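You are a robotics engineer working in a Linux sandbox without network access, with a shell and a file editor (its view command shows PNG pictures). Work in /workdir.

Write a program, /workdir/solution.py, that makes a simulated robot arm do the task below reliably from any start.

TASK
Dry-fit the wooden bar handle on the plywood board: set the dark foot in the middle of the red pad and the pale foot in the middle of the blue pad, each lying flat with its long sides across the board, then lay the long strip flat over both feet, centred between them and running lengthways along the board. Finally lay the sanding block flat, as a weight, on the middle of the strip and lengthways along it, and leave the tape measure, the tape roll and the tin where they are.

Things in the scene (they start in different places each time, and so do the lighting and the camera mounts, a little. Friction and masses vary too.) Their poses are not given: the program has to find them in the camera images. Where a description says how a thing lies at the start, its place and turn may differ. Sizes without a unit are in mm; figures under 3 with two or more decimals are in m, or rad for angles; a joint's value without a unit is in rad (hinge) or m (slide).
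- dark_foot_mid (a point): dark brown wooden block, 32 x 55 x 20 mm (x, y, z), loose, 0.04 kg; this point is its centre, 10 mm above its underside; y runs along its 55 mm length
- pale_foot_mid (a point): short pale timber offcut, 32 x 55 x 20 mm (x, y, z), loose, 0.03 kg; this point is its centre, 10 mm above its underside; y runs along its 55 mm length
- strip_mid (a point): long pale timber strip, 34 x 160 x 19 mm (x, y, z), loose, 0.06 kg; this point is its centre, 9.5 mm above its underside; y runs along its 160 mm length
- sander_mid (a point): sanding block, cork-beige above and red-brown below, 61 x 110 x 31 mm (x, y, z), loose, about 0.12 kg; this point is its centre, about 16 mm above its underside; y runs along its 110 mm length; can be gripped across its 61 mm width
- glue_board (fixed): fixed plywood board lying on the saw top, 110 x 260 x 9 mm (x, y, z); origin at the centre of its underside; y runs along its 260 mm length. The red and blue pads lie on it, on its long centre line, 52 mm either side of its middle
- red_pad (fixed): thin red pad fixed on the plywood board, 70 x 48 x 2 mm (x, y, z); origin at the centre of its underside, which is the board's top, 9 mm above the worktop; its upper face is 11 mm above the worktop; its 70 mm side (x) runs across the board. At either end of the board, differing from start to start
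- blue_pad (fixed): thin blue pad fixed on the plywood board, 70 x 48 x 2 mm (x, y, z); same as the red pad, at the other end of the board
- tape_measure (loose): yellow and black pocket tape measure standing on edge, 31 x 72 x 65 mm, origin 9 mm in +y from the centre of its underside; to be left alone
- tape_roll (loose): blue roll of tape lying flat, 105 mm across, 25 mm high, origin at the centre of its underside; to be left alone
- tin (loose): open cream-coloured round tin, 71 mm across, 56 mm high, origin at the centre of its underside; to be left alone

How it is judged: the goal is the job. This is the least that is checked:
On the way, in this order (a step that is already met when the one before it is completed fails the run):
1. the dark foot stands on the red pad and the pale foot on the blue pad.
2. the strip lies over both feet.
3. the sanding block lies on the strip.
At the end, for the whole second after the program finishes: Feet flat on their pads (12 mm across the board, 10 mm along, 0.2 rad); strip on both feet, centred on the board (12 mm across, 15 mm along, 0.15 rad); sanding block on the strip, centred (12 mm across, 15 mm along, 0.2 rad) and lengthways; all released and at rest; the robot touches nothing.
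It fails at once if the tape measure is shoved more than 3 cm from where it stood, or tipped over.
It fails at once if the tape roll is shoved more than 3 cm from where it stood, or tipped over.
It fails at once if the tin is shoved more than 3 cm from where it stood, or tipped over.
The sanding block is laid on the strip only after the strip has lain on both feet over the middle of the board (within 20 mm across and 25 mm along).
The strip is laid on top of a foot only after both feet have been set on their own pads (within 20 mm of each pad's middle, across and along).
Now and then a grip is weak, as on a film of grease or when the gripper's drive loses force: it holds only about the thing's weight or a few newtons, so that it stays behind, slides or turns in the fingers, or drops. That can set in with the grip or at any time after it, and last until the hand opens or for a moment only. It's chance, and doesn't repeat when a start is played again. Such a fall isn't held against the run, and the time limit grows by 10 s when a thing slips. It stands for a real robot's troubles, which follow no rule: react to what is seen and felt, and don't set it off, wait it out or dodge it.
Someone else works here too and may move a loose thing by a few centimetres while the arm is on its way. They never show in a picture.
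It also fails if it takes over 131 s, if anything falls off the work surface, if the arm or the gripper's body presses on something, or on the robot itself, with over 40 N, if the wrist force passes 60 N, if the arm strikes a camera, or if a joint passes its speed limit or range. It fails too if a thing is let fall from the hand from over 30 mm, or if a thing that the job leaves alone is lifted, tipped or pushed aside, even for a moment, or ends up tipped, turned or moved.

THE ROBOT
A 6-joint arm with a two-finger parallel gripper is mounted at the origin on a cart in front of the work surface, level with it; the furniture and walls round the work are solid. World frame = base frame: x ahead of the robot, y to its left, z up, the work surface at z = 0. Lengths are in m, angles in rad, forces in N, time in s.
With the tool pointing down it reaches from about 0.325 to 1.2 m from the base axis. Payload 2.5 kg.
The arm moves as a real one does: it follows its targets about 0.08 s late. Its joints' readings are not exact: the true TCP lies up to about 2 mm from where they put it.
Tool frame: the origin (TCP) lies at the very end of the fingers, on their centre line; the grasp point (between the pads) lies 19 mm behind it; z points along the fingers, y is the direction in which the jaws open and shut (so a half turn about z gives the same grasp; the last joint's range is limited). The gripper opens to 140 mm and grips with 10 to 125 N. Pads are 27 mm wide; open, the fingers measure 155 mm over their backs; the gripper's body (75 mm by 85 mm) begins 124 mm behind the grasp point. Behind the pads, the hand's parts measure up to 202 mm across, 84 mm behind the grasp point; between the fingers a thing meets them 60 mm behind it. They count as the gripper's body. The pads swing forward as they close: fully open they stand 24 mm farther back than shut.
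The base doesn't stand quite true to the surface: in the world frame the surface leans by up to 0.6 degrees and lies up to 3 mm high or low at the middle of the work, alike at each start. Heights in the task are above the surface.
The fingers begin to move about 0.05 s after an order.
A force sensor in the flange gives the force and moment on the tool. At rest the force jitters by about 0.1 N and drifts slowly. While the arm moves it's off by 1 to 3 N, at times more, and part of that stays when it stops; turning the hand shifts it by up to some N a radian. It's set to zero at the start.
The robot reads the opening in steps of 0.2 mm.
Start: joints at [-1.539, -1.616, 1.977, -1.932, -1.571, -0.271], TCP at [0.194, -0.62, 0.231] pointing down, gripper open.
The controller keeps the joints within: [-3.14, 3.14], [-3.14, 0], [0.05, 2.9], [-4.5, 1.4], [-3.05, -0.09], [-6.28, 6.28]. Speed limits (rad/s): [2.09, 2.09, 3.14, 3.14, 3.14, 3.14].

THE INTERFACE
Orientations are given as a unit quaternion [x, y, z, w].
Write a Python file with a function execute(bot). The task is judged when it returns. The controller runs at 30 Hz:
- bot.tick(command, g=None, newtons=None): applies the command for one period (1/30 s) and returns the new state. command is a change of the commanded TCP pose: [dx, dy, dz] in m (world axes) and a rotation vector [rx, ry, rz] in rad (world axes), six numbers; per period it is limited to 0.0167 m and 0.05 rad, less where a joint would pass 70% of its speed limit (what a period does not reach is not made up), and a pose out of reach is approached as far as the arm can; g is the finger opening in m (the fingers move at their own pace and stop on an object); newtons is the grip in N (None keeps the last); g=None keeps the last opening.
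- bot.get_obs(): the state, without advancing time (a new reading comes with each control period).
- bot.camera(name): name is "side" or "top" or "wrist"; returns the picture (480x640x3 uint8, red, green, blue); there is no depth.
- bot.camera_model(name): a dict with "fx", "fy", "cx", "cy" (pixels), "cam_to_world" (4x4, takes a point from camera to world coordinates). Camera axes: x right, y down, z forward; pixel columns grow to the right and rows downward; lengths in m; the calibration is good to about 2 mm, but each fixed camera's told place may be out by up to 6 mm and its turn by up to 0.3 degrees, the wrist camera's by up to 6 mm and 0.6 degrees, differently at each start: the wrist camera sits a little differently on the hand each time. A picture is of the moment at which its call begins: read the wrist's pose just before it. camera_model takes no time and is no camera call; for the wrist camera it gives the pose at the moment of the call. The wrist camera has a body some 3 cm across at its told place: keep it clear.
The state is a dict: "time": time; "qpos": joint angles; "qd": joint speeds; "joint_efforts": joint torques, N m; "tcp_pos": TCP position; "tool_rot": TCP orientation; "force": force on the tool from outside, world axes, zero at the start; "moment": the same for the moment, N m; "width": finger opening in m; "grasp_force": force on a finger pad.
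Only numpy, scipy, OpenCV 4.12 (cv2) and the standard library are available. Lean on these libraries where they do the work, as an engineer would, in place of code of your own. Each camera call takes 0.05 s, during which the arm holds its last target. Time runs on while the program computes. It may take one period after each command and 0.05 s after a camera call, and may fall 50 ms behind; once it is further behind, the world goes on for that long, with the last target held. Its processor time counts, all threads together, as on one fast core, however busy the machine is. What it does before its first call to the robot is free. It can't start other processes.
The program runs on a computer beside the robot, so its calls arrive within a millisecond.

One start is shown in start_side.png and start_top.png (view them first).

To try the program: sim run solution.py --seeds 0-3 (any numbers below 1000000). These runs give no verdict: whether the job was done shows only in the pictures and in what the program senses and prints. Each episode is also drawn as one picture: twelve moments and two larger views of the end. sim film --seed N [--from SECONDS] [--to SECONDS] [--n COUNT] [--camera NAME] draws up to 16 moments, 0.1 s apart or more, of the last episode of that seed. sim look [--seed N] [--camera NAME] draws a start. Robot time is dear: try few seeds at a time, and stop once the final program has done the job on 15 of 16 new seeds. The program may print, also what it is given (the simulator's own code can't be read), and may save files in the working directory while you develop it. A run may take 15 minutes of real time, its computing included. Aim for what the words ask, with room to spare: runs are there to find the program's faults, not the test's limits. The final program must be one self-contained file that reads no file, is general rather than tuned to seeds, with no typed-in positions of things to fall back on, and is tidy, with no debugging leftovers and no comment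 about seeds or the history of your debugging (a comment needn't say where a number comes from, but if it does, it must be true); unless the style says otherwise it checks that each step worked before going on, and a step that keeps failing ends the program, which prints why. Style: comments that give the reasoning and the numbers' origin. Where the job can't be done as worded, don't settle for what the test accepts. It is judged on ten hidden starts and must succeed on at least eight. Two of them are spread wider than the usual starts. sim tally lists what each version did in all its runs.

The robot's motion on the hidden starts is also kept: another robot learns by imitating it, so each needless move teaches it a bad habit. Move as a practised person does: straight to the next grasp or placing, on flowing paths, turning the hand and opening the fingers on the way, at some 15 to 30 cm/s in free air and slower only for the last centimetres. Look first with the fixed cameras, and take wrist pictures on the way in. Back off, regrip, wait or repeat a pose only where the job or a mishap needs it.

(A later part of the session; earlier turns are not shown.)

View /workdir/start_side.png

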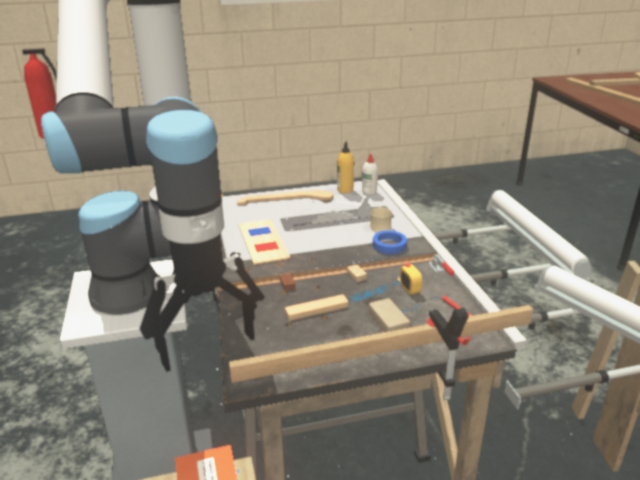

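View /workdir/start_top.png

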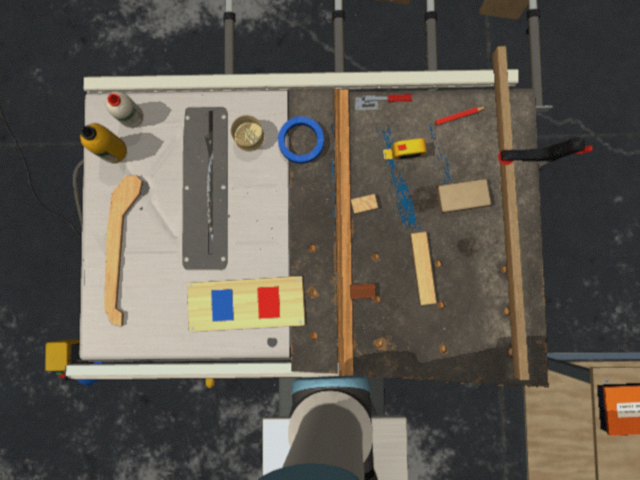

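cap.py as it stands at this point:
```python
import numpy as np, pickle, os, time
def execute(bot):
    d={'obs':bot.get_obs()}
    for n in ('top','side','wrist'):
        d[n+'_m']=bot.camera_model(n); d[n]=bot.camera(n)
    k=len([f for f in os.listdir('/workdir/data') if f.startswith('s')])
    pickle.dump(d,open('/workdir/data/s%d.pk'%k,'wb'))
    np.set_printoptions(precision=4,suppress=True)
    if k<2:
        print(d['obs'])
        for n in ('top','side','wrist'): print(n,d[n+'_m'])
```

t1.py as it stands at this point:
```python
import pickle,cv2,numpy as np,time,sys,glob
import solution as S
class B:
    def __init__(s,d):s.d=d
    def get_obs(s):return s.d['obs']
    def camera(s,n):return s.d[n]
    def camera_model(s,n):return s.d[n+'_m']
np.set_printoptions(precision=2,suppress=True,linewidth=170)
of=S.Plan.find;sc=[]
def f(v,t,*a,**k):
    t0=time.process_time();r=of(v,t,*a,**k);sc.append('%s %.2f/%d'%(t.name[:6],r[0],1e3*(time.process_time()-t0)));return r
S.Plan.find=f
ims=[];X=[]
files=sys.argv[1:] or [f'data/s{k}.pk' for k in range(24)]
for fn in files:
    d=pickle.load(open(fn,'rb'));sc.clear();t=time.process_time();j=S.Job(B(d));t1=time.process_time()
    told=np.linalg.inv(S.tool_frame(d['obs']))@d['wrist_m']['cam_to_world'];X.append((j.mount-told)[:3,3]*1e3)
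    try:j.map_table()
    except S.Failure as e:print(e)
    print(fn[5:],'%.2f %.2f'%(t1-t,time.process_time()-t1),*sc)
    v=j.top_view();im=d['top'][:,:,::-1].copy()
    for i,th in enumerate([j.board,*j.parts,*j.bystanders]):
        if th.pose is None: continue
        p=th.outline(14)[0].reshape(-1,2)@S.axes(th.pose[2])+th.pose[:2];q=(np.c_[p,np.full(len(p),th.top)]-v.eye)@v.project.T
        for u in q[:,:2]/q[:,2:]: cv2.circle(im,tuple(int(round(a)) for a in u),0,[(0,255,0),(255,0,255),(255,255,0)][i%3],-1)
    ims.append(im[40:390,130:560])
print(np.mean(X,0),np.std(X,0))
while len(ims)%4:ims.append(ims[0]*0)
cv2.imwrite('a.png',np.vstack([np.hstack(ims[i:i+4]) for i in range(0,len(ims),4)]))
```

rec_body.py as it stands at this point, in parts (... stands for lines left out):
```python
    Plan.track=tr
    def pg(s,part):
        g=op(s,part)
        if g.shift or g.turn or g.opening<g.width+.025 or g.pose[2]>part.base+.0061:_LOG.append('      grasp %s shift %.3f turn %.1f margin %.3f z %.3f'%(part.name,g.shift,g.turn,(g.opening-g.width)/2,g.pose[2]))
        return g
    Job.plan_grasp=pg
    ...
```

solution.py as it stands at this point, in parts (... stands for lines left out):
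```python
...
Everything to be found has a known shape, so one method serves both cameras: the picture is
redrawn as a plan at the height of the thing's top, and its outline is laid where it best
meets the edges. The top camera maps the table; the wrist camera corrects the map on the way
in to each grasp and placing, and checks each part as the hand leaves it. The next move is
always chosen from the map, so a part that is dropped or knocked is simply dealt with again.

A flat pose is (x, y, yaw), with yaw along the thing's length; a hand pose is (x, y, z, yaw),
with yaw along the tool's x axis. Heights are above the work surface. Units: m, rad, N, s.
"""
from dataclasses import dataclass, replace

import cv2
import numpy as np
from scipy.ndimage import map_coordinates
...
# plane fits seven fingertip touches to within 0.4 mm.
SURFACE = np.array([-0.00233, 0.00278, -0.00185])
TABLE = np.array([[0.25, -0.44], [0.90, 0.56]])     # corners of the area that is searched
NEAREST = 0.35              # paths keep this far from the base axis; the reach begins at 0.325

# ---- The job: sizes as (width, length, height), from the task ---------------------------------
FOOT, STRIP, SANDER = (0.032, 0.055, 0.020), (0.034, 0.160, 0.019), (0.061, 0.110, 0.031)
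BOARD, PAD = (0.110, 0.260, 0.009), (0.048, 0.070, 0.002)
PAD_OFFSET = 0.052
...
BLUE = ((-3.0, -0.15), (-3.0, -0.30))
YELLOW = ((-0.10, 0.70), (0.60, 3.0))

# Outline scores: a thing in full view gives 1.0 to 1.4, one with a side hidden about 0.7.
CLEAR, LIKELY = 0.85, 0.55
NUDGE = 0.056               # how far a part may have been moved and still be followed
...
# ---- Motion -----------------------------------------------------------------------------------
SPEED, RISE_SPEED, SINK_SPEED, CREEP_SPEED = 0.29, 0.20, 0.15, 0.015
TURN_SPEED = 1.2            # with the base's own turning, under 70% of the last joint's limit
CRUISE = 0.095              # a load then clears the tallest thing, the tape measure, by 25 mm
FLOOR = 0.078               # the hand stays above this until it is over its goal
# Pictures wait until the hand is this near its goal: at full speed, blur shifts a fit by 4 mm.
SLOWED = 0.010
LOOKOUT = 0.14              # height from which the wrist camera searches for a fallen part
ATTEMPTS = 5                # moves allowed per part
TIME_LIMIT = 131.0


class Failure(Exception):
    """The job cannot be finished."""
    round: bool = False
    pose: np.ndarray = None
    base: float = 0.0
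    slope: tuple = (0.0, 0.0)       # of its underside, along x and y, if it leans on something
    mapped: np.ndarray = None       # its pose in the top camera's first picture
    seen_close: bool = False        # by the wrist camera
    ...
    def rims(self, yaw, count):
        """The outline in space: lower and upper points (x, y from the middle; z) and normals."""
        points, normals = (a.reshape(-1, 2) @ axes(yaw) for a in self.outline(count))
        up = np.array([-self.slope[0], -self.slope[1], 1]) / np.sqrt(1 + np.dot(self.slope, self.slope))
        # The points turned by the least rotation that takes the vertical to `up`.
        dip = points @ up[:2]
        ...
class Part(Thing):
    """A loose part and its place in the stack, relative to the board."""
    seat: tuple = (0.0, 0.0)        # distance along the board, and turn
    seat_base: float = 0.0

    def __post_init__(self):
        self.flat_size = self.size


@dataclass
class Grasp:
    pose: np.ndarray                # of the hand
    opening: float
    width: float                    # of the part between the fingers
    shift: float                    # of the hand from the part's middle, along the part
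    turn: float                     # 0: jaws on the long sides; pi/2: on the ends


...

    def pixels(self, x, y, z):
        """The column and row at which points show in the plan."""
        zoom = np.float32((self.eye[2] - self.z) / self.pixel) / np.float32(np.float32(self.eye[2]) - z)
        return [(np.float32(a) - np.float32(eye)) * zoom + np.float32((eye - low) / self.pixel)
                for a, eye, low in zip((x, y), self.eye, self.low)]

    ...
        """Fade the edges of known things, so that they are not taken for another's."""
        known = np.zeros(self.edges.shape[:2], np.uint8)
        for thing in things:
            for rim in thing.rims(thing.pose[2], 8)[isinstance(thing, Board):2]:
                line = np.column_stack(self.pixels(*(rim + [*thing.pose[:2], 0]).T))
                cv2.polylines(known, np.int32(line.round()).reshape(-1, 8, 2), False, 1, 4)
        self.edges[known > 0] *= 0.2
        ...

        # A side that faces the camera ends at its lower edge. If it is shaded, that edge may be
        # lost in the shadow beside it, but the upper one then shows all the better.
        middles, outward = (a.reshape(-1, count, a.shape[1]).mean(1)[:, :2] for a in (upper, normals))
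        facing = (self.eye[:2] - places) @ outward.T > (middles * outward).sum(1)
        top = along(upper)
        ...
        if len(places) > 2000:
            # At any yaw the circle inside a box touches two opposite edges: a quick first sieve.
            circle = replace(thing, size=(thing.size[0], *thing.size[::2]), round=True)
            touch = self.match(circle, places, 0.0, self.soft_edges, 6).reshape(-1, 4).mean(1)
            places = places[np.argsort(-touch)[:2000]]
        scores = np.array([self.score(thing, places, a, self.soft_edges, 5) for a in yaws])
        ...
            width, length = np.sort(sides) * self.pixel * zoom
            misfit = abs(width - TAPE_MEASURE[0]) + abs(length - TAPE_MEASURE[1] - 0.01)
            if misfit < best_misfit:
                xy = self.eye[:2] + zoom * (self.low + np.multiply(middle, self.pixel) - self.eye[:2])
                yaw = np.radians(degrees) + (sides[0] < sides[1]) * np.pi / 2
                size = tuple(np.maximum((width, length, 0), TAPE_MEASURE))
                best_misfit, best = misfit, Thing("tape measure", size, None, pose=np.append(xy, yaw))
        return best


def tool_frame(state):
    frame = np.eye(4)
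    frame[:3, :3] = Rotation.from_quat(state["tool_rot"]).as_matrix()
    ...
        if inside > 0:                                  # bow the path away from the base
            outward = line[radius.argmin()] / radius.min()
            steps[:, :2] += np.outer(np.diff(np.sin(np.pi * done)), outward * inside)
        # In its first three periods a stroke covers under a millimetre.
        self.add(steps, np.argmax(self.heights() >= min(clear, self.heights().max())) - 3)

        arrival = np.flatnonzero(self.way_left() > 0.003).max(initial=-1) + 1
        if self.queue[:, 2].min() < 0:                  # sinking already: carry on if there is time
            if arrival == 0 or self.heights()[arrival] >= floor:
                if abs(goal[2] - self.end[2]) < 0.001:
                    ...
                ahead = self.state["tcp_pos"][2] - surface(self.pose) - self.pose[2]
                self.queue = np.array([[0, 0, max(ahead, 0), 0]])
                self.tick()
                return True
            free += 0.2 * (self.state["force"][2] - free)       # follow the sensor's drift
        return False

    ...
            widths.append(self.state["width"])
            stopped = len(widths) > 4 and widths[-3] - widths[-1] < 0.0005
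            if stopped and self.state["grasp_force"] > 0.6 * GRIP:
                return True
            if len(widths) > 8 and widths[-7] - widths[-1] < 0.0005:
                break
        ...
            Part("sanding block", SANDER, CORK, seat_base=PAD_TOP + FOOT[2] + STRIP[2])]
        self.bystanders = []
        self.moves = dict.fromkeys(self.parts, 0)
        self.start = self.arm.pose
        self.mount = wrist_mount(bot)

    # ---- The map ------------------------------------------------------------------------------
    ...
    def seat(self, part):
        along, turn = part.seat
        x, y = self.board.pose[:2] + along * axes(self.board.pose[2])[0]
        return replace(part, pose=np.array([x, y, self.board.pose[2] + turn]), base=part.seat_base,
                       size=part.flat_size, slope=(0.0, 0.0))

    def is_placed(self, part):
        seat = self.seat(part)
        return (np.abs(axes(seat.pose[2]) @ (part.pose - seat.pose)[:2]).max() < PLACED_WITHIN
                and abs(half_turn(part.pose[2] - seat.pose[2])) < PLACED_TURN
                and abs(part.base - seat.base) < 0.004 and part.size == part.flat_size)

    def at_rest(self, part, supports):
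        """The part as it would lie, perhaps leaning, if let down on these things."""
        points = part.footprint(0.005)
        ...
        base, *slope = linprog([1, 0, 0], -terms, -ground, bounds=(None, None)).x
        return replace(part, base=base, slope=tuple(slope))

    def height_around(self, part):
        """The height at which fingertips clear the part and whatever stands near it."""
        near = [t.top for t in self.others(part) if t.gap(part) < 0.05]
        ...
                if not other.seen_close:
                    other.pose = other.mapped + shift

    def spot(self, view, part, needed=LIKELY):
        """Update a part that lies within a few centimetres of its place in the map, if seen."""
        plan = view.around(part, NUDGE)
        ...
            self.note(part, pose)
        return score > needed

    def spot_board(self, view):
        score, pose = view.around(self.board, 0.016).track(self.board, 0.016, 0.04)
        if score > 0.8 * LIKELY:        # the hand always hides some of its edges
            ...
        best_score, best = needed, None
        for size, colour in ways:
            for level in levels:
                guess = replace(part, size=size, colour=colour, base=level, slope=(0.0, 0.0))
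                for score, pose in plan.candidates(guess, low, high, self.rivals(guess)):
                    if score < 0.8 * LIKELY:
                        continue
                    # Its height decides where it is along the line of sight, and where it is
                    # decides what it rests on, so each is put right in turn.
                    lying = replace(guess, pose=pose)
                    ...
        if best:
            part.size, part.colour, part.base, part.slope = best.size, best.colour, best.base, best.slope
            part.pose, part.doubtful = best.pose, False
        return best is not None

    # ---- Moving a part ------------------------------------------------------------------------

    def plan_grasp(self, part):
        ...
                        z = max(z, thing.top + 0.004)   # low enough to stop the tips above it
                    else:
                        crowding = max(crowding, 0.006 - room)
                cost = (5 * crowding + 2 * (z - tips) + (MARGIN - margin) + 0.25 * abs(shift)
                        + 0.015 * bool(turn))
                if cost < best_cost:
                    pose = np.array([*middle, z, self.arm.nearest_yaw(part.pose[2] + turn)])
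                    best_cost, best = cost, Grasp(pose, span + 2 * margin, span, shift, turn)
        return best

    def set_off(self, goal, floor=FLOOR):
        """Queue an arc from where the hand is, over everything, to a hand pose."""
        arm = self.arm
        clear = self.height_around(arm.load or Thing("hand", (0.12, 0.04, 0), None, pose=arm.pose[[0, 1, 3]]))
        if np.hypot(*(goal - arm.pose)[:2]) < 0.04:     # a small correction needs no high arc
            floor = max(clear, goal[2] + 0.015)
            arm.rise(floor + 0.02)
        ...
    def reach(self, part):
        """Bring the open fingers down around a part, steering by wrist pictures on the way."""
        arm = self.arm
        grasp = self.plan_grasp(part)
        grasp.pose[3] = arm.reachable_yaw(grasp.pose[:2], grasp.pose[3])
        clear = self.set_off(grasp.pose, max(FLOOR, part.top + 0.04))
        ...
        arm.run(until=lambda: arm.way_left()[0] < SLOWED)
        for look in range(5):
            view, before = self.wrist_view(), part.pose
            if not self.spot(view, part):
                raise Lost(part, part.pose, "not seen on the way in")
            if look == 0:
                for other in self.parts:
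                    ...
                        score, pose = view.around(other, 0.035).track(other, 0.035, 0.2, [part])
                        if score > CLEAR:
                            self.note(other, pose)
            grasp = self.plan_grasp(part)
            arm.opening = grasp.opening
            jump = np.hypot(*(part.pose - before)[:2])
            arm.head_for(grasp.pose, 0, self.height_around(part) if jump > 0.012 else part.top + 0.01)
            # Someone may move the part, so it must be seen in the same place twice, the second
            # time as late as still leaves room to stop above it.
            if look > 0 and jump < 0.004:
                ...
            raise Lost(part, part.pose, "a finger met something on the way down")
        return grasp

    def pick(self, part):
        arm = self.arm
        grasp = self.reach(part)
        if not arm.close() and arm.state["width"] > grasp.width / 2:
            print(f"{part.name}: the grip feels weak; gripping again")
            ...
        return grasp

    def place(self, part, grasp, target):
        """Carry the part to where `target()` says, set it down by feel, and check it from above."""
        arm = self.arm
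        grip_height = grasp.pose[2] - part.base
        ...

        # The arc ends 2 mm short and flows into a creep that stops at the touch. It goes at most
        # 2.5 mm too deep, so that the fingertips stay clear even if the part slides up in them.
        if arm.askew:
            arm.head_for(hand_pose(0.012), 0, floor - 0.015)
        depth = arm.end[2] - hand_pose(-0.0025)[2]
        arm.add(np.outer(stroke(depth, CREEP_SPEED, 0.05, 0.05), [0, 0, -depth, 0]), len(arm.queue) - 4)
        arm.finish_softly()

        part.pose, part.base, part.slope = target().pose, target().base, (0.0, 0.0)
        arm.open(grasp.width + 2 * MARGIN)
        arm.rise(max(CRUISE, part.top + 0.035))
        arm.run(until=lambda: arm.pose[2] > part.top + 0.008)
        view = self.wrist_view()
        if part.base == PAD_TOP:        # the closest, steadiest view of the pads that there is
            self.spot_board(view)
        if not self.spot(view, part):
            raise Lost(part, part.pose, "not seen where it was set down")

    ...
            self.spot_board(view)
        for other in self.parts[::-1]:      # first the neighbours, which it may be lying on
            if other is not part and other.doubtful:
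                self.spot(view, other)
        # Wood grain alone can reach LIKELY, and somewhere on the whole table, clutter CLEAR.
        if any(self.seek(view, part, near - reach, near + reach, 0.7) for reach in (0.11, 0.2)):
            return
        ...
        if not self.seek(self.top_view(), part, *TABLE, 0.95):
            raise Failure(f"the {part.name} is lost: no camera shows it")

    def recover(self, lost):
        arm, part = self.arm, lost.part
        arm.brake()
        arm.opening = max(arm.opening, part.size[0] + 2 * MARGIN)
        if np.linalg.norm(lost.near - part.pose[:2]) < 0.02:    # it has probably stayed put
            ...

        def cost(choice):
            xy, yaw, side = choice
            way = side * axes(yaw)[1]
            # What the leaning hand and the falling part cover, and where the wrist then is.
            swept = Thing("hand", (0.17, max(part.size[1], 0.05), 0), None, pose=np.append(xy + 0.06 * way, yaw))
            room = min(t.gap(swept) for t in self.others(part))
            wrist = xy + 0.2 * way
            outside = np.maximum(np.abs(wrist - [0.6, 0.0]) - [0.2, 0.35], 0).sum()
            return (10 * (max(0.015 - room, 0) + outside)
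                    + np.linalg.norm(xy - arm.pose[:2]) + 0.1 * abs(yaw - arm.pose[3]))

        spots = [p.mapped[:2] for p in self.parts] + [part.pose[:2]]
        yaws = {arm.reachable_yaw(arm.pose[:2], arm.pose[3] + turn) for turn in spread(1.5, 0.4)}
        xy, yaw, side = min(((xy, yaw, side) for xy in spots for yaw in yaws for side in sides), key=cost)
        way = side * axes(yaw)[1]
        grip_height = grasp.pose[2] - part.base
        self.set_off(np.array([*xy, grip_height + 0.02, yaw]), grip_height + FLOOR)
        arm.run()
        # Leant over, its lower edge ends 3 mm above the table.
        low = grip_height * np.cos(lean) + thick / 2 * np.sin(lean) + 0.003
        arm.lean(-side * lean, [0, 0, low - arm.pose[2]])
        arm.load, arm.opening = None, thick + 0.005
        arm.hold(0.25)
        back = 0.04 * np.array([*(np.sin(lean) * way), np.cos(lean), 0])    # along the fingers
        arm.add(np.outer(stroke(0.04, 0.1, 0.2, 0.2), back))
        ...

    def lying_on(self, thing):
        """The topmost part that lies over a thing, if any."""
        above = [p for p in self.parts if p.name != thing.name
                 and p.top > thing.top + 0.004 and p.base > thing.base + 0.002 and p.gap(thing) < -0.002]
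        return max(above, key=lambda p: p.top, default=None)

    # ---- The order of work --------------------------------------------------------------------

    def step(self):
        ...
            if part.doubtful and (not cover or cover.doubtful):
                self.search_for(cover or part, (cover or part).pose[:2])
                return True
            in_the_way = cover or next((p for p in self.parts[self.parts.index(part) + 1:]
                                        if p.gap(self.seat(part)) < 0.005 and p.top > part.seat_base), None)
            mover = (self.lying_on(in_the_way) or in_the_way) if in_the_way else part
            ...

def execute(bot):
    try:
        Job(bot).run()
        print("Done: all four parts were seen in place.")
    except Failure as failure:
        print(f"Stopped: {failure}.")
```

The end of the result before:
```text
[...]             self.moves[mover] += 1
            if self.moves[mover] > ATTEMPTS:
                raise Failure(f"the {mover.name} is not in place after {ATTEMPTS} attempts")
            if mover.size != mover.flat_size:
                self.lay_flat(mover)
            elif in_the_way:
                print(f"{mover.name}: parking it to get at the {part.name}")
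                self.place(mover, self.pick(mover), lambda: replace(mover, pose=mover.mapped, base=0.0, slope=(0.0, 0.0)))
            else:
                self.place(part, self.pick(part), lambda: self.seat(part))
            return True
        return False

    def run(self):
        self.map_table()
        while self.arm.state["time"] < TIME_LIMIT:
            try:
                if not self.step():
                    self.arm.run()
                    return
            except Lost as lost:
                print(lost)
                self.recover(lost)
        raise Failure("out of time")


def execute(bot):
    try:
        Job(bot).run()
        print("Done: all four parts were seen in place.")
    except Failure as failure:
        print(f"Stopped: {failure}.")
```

```bash
cd /workdir; python3 - <<'E'
exec(open('ed.py').read())
rep('''in to each grasp and placing, and checks each part as the hand leaves it. The next move is
always chosen from the map, so a part that is dropped or knocked is simply dealt with again.''','''in to each grasp and to the board, and checks each part as the hand leaves it. The next move is
always chosen from the map, so a part that is dropped or knocked is simply dealt with again.''')
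rep('''the reach begins at 0.325
''','''the reach begins at 0.325
# Where the wrist of a leaning hand may go: in reach, and short of the clamp and the bottles.
ROOM_TO_LEAN = np.array([[0.40, -0.35], [0.80, 0.35]])
''')
between("# Outline scores","NUDGE",'''# Outline scores: a thing in full view gives 1.0 to 1.4 and one with a side hidden about 0.7,
# while wood grain or clutter can give 0.6.
PERFECT, CLEAR, FAIR, LIKELY = 1.05, 0.85, 0.70, 0.55
''')
rep("the tape measure, by 25 mm","the tape measure, by 24 mm")
rep("# Pictures wait until the hand is this near its goal: at full speed, blur shifts a fit by 4 mm.","# Pictures wait until the hand is this near its goal: at full speed blur shifts a fit up to 4 mm.")
rep("TIME_LIMIT = 131.0\n","TIME_LIMIT = 131.0\nLEVEL = (0.0, 0.0)          # the slope of a thing that lies flat\n")
rep("slope: tuple = (0.0, 0.0)       #","slope: tuple = LEVEL            #")
s=s.replace("slope=(0.0, 0.0)","slope=LEVEL").replace("target().base, (0.0, 0.0)","target().base, LEVEL")
between("        up = np.array([-self.slope[0]","        half = up",'''        up = np.append(np.negative(self.slope), 1)
        up /= np.linalg.norm(up)
        # The points turned by the least rotation that takes the vertical to `up`.
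        dip = points @ up[:2]
        middle = np.column_stack([points - np.outer(dip / (1 + up[2]), up[:2]),
                                  self.base + self.size[2] / 2 - dip])
''')
rep('''    seat_base: float = 0.0

    def __post_init__(self):
        self.flat_size = self.size
''','''    seat_base: float = 0.0
    flat_size: tuple = None         # `size` is as it lies now, perhaps on its side

    def __post_init__(self):
        self.flat_size = self.flat_size or self.size
''')
rep("    shift: float                    # of the hand from the part's middle, along the part\n","")
rep("Grasp(pose, span + 2 * margin, span, shift, turn)","Grasp(pose, span + 2 * margin, span, turn)")
rep("        zoom = np.float32((self.eye[2] - self.z) / self.pixel) / np.float32(np.float32(self.eye[2]) - z)\n","        zoom = np.float32((self.eye[2] - self.z) / self.pixel / (self.eye[2] - z))\n")
rep("            for rim in thing.rims(thing.pose[2], 8)[isinstance(thing, Board):2]:\n","            lower, upper, _ = thing.rims(thing.pose[2], 8)\n            for rim in [upper] if isinstance(thing, Board) else [lower, upper]:\n")
rep('''        middles, outward = (a.reshape(-1, count, a.shape[1]).mean(1)[:, :2] for a in (upper, normals))''','''        middles, outward = (a[:, :2].reshape(-1, count, 2).mean(1) for a in (upper, normals))''')
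rep("self.soft_edges, 6).reshape(-1, 4).mean(1)","self.soft_edges, 6).mean(1)")
between("                xy = self.eye[:2] + zoom * (self.low","        return best\n\n\ndef tool",'''                seen = self.low + np.multiply(middle, self.pixel)
                pose = np.append(self.eye[:2] + zoom * (seen - self.eye[:2]),
                                 np.radians(degrees) + (sides[0] < sides[1]) * np.pi / 2)
                size = tuple(np.maximum((width, length, 0), TAPE_MEASURE))
                best_misfit, best = misfit, Thing("tape measure", size, None, pose=pose)
''')
rep("a stroke covers under a millimetre.","a stroke covers only 1.5 mm, so it may begin that early.")
rep("if self.queue[:, 2].min() < 0:                  # sinking already: carry on if there is time","if self.queue[:, 2].min() < 0:                  # already sinking: go on if there is time")
rep('''        return replace(part, pose=np.array([x, y, self.board.pose[2] + turn]), base=part.seat_base,
                       size=part.flat_size, slope=LEVEL)
''','''        return replace(part, pose=np.array([x, y, self.board.pose[2] + turn]), base=part.seat_base,
                       size=part.flat_size, slope=LEVEL)

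    @staticmethod
    def parking(part):
        """Where the part lay at first, which is known to be flat and roomy enough."""
        return replace(part, pose=part.mapped, base=0.0, slope=LEVEL)
''')
between("    def spot(self","    def spot_board",'''    def spot(self, view, part, needed=FAIR):
        """Update a part that lies within a few centimetres of its place in the map, if seen."""
        plan = view.around(part, NUDGE)
        score, pose = plan.track(part, 0.003, 0.03)
        if score < PERFECT:
            plan.ignore([self.board])
            far_score, far_pose = plan.track(part, NUDGE, 0.5, self.rivals(part))
            if far_score > 1.1 * score:
                score, pose = far_score, far_pose
        if score < CLEAR and part.size == STRIP and self.is_placed(part):
            # Against the board the strip's ends can all but vanish, while its long sides show
            # well where they cross the pads. They give all but its place along its length.
            sides = Bar(part.name, STRIP, part.colour, pose=part.pose, base=part.base)
            sides_score, sides_pose = view.around(sides, 0.02, GRAIN).track(sides, 0.02, 0.2)
            if sides_score > LIKELY:
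                along = axes(part.pose[2])[0]
                sides_pose[:2] -= along * (along @ (sides_pose - part.pose)[:2])
                self.note(part, sides_pose)
                return True
        if score > needed:
            self.note(part, pose)
        return score > needed

    def spot_neighbours(self, view, part):
        """Update the parts near enough to another to be in the fingers' way."""
        for other in self.parts:
            if not other.seen_close and other.gap(part) < 0.04:
                score, pose = view.around(other, 0.035).track(other, 0.035, 0.2, [part])
                if score > CLEAR:
                    self.note(other, pose)

''')
between("                    # Its height decides where","        return best is not None",'''                    lying = self.let_down(replace(guess, pose=pose), supports, view.eye)
                    score, lying.pose = plan.track(lying, 0.008, 0.06)
                    score *= 1.0 if size == part.flat_size else 0.75    # most falls end flat
                    if score > best_score:
                        best_score, best = score, lying
            if best_score > PERFECT:
                break
        if best:
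            part.size, part.colour, part.doubtful = best.size, best.colour, False
            part.pose, part.base, part.slope = best.pose, best.base, best.slope
''')
between("    def at_rest(","    def height_around",'''    @staticmethod
    def let_down(part, supports, eye):
        """A part seen from `eye`, moved along the line of sight until it rests, perhaps leaning."""
        # Its height decides where it is, and where it is decides what it rests on: two rounds.
        for _ in range(2):
            points = part.footprint(0.005)
            ground = np.max([t.top * (t.distance(points) < -0.002) for t in supports], 0)
            # Of the planes that clear the ground everywhere, the lowest under its middle.
            terms = np.column_stack([np.ones(len(points)), points - part.pose[:2]])
            base, *slope = linprog([1, 0, 0], -terms, -ground, bounds=(None, None)).x
            zoom = (eye[2] - base - part.size[2]) / (eye[2] - part.top)
            pose = np.append(eye[:2] + zoom * (part.pose[:2] - eye[:2]), part.pose[2])
            part = replace(part, pose=pose, base=base, slope=tuple(slope))
        return part

''')
rep('''                cost = (5 * crowding''','''                # Room matters most, then a deep grip, then a wide opening, then balance.
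                cost = (5 * crowding''')
rep('''        clear = self.height_around(arm.load or Thing("hand", (0.12, 0.04, 0), None, pose=arm.pose[[0, 1, 3]]))
''','''        fingers = Thing("fingers", (0.12, 0.04, 0), None, pose=arm.pose[[0, 1, 3]])
        clear = self.height_around(arm.load or fingers)
''')
rep("def set_off(self, goal, floor=FLOOR):\n        \"\"\"Queue an arc from where the hand is, over everything, to a hand pose.\"\"\"","def set_off(self, goal, floor):\n        \"\"\"Queue an arc over everything to a hand pose; return the height that frees the hand.\"\"\"")
between("            if not self.spot(view, part):\n                raise Lost(part, part.pose, \"not seen on the way","            grasp = self.plan_grasp(part)",'''            # At first a finger may hide much of a part that has been moved.
            if not self.spot(view, part, FAIR if look else LIKELY):
                raise Lost(part, part.pose, "not seen on the way in")
            if look == 0:
                self.spot_neighbours(view, part)
''')
rep('''            arm.head_for(grasp.pose, 0, self.height_around(part) if jump > 0.012 else part.top + 0.01)
''','''            floor = self.height_around(part) if jump > MARGIN else part.top + 0.01
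            arm.head_for(grasp.pose, 0, floor)
''')
rep('''    def pick(self, part):
''','''    def pick(self, part):
        """Grip a part, checking by the fingers' force and opening that it is held as planned."""
''')
rep('''"""Carry the part to where `target()` says, set it down by feel, and check it from above."""''','''"""Carry the part to `target(part)`, set it down by feel, and check it from above."""''')
s=s.replace("target()","target(part)")
rep("        yaw = arm.reachable_yaw(target(part).pose[:2], target(part).pose[2] + grasp.turn)\n\n        def hand_pose(above):\n            goal = target(part)\n",
    "        yaw = arm.reachable_yaw(target(part).pose[:2], target(part).pose[2] + grasp.turn)\n\n        def hand_pose(above):\n            goal = target(part)     # asked afresh, as the board's place in the map improves\n")
rep('''        if arm.askew:
            arm.head_for(hand_pose(0.012)''','''        if arm.askew:                   # a part that hangs low touches early: creep from higher
            arm.head_for(hand_pose(0.012)''')
rep('''        arm.add(np.outer(stroke(depth, CREEP_SPEED, 0.05, 0.05), [0, 0, -depth, 0]), len(arm.queue) - 4)
''','''        creep = np.outer(stroke(depth, CREEP_SPEED, 0.05, 0.05), [0, 0, -depth, 0])
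        arm.add(creep, len(arm.queue) - 4)
''')
rep("        arm.open(grasp.width + 2 * MARGIN)\n","        # The stack stands free, but a parking place may have close neighbours.\n        arm.open(grasp.width + (2 * MARGIN if target == self.seat else MARGIN))\n")
between("                self.spot(view, other)\n","    def recover",'''                self.spot(view, other, LIKELY)
        if self.is_placed(part) and self.spot(view, part) and self.is_placed(part):
            return
        if any(self.seek(view, part, near - reach, near + reach, FAIR) for reach in (0.11, 0.2)):
            return
        # Where it started, the arm hides none of the table. Over so large an area, clutter
        # somewhere scores well, so more is asked of a match.
        arm = self.arm
        arm.rise(self.start[2])
        arm.head_for(np.append(self.start, arm.reachable_yaw(self.start, arm.end[3])), FLOOR, 0)
        arm.run()
        arm.hold(0.1)
        if not self.seek(self.top_view(), part, *TABLE, 0.95):
            raise Failure(f"the {part.name} is lost: no camera shows it")

''')
rep("self.start = self.arm.pose\n","self.start = self.arm.pose[:3]\n")
rep('''    def recover(self, lost):
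''','''    def recover(self, lost):
        """Stop, find the lost part again, and mark what its fall may have disturbed."""
''')
between('            swept = Thing("hand"',"        way = side * axes(yaw)[1]\n        grip_height",'''            swept = Thing("hand", (0.17, max(part.size[1], 0.05), 0), None,
                          pose=np.append(xy + 0.06 * way, yaw))
            room = min(t.gap(swept) for t in self.others(part))
            wrist = xy + 0.2 * way
            outside = np.linalg.norm(wrist - wrist.clip(*ROOM_TO_LEAN))
            return (10 * (max(0.015 - room, 0) + outside)
                    + np.linalg.norm(xy - arm.pose[:2]) + 0.1 * abs(yaw - arm.pose[3]))

        spots = [p.mapped[:2] for p in self.parts] + [part.pose[:2]]
        yaws = [arm.reachable_yaw(arm.pose[:2], arm.pose[3] + turn) for turn in spread(1.5, 0.4)]
        xy, yaw, side = min(product(spots, yaws, sides), key=cost)
''')
rep("from dataclasses import dataclass, replace\n","from dataclasses import dataclass, replace\nfrom itertools import product\n")
rep('''        arm.lean(-side * lean, [0, 0, low - arm.pose[2]])
        arm.load, arm.opening = None, thick + 0.005
''','''        arm.load = None                 # a slip from here on must not leave the hand leaning
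        arm.lean(-side * lean, [0, 0, low - arm.pose[2]])
        arm.opening = thick + 0.005     # no wider: the lower finger opens towards the table
''')
between("        above = [p for p in self.parts","    # ---- The order",'''        above = [p for p in self.parts if p is not thing and p.gap(thing) < -0.002
                 and p.top > thing.top + 0.004 and p.base > thing.base + 0.002]
        return max(above, key=lambda p: p.top, default=None)

    def in_the_way_of(self, part):
        """The topmost part that covers this one, or comes later and takes up its seat."""
        later = self.parts[self.parts.index(part) + 1:]
        seat = self.seat(part)
        blocker = self.lying_on(part) or next(
            (p for p in later if p.gap(seat) < 0.005 and p.top > seat.base), None)
        return blocker and (self.lying_on(blocker) or blocker)

''')
between("            in_the_way = cover or next","            return True\n        return False",'''            mover = self.in_the_way_of(part) or part
            self.moves[mover] += 1
            if self.moves[mover] > ATTEMPTS:
                raise Failure(f"the {mover.name} is not in place after {ATTEMPTS} attempts")
            if mover.size != mover.flat_size:
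                print(f"{mover.name}: not lying flat; leaning it over")
                self.lay_flat(mover)
            elif mover is not part:
                print(f"{mover.name}: parking it to get at the {part.name}")
                self.place(mover, self.pick(mover), self.parking)
            else:
                self.place(part, self.pick(part), self.seat)
''')
rep('''        Job(bot).run()
        print("Done: all four parts were seen in place.")
''','''        job = Job(bot)
        job.run()
        print("Done: all four parts were seen in place.")
        if job.parts[-1].colour == SANDPAPER:
            print("The sanding block turned over in a fall and lies red side up.")
''')
save()
t=open('rec_body.py').read().replace("g.shift or g.turn","np.linalg.norm(g.pose[:2]-part.pose[:2])>1e-4 or g.turn").replace("part.name,g.shift,","part.name,np.linalg.norm(g.pose[:2]-part.pose[:2]),");open('rec_body.py','w').write(t)
E
awk 'length>100{print FILENAME":"NR": "length}' solution.py; python3 -m pyflakes solution.py 2>&1 | head -5
sed -i "s#k=len(\[f for f.*#k=int(abs(d['top_m']['cam_to_world'][0][3])*1e7)#; s#data/s%d#data/t%d#; s#if k<2#if 0#" cap.py; sim run cap.py --seeds 1000-1031 | grep -c ran
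OMP_NUM_THREADS=1 python3 t1.py data/t*.pk | sed -E 's#/[0-9]+##g' | cut -c1-150
```

View /workdir/a.png

```text
32
t3914312.pk 0.02 0.57 red pa 1.33 blue p 1.40 tape r 1.31 tin 1.08 fence 1.22 strip 1.33 sandin 1.20 first  1.28 second 1.22
t3944058.pk 0.02 0.43 red pa 1.23 blue p 1.28 tape r 1.32 tin 1.11 fence 1.25 strip 1.35 sandin 1.20 first  1.31 second 1.27
t3949208.pk 0.02 0.51 red pa 1.26 blue p 1.32 tape r 1.33 tin 1.11 fence 1.25 strip 1.31 sandin 1.28 first  1.23 second 1.22
t3953607.pk 0.02 0.42 red pa 1.21 blue p 1.20 tape r 1.37 tin 1.23 fence 1.26 strip 1.28 sandin 1.23 first  1.31 second 1.29
t3983855.pk 0.02 0.43 red pa 1.28 blue p 1.24 tape r 1.32 tin 1.19 fence 1.29 strip 1.33 sandin 1.20 first  1.36 second 1.30
t3991166.pk 0.02 0.42 red pa 1.30 blue p 1.30 tape r 1.35 tin 1.11 fence 1.31 strip 1.30 sandin 1.24 first  1.28 second 1.23
t3997495.pk 0.02 0.55 red pa 1.27 blue p 1.39 tape r 1.30 tin 1.13 fence 1.21 strip 1.28 sandin 1.22 first  1.37 second 1.29
t4011844.pk 0.02 0.50 red pa 1.38 blue p 1.40 tape r 1.31 tin 1.15 fence 1.26 strip 1.31 sandin 1.25 first  1.30 second 1.21
t4013481.pk 0.02 0.47 red pa 1.35 blue p 1.33 tape r 1.34 tin 1.20 fence 1.30 strip 1.28 sandin 1.27 first  1.31 second 1.29
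t4028924.pk 0.02 0.41 red pa 1.31 blue p 1.31 tape r 1.31 tin 1.16 fence 1.30 strip 1.33 sandin 1.29 first  1.25 second 1.24
t4074423.pk 0.02 0.41 red pa 1.29 blue p 1.35 tape r 1.31 tin 1.10 fence 1.25 strip 1.34 sandin 1.20 first  1.36 second 1.27
t4098976.pk 0.02 0.42 red pa 1.25 blue p 1.28 tape r 1.32 tin 1.11 fence 1.28 strip 1.24 sandin 1.25 first  1.31 second 1.29
t4111415.pk 0.02 0.41 red pa 1.28 blue p 1.28 tape r 1.32 tin 1.12 fence 1.27 strip 1.31 sandin 1.23 first  1.30 second 1.22
t4141973.pk 0.02 0.42 red pa 1.33 blue p 1.36 tape r 1.34 tin 1.16 fence 1.26 strip 1.34 sandin 1.20 first  1.30 second 1.29
t4146174.pk 0.02 0.41 red pa 1.21 blue p 1.27 tape r 1.34 tin 1.24 fence 1.26 strip 1.34 sandin 1.09 first  1.28 second 1.25
t4159571.pk 0.02 0.49 red pa 1.37 blue p 1.40 tape r 1.32 tin 1.13 fence 1.24 strip 1.38 sandin 1.20 first  1.34 second 1.24
t4165386.pk 0.02 0.48 red pa 1.31 blue p 1.34 tape r 1.30 tin 1.08 fence 1.26 strip 1.28 sandin 1.27 first  1.31 second 1.31
t4170942.pk 0.02 0.50 red pa 1.31 blue p 1.36 tape r 1.34 tin 1.12 fence 1.27 strip 1.35 sandin 1.23 first  1.27 second 1.26
t4177724.pk 0.02 0.43 red pa 1.36 blue p 1.29 tape r 1.35 tin 1.11 fence 1.31 strip 1.32 sandin 1.26 first  1.27 second 1.25
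t4192760.pk 0.02 0.43 red pa 1.33 blue p 1.34 tape r 1.36 tin 1.22 fence 1.29 strip 1.22 sandin 1.24 first  1.34 second 1.31
t4199562.pk 0.02 0.42 red pa 1.19 blue p 1.25 tape r 1.29 tin 1.23 fence 1.31 strip 1.29 sandin 1.26 first  1.35 second 1.29
t4208822.pk 0.02 0.44 red pa 1.25 blue p 1.21 tape r 1.35 tin 1.15 fence 1.30 strip 1.26 sandin 1.35 first  1.22 second 1.19
t4224024.pk 0.02 0.45 red pa 1.37 blue p 1.39 tape r 1.31 tin 1.14 fence 1.28 strip 1.32 sandin 1.11 first  1.36 second 1.23
t4235943.pk 0.02 0.52 red pa 1.32 blue p 1.34 tape r 1.35 tin 1.09 fence 1.24 strip 1.29 sandin 1.17 first  1.41 second 1.29
t4239379.pk 0.02 0.52 red pa 1.24 blue p 1.28 tape r 1.33 tin 1.13 fence 1.21 strip 1.29 sandin 1.22 first  1.28 second 1.27
t4247146.pk 0.01 0.45 red pa 1.32 blue p 1.37 tape r 1.33 tin 1.14 fence 1.25 strip 1.35 sandin 1.16 first  1.28 second 1.28
t4274215.pk 0.02 0.42 red pa 1.25 blue p 1.31 tape r 1.35 tin 1.08 fence 1.26 strip 1.37 sandin 1.29 first  1.29 second 1.26
t4290928.pk 0.02 0.54 red pa 1.36 blue p 1.40 tape r 1.30 tin 1.12 fence 1.23 strip 1.28 sandin 1.18 first  1.35 second 1.25
t4295847.pk 0.02 0.52 red pa 1.39 blue p 1.40 tape r 1.33 tin 1.15 fence 1.22 strip 1.26 sandin 1.25 first  1.35 second 1.32
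t4300224.pk 0.02 0.45 red pa 1.39 blue p 1.39 tape r 1.29 tin 1.06 fence 1.28 strip 1.37 sandin 1.27 first  1.25 second 1.21
t4308180.pk 0.02 0.45 red pa 1.23 blue p 1.23 tape r 1.34 tin 1.18 fence 1.29 strip 1.33 sandin 1.22 first  1.35 second 1.29
t4327996.pk 0.02 0.48 red pa 1.26 blue p 1.27 tape r 1.34 tin 1.15 fence 1.31 strip 1.27 sandin 1.25 first  1.32 second 1.27
[-0.67  0.59 -0.84] [2.56 3.26 2.63]
```

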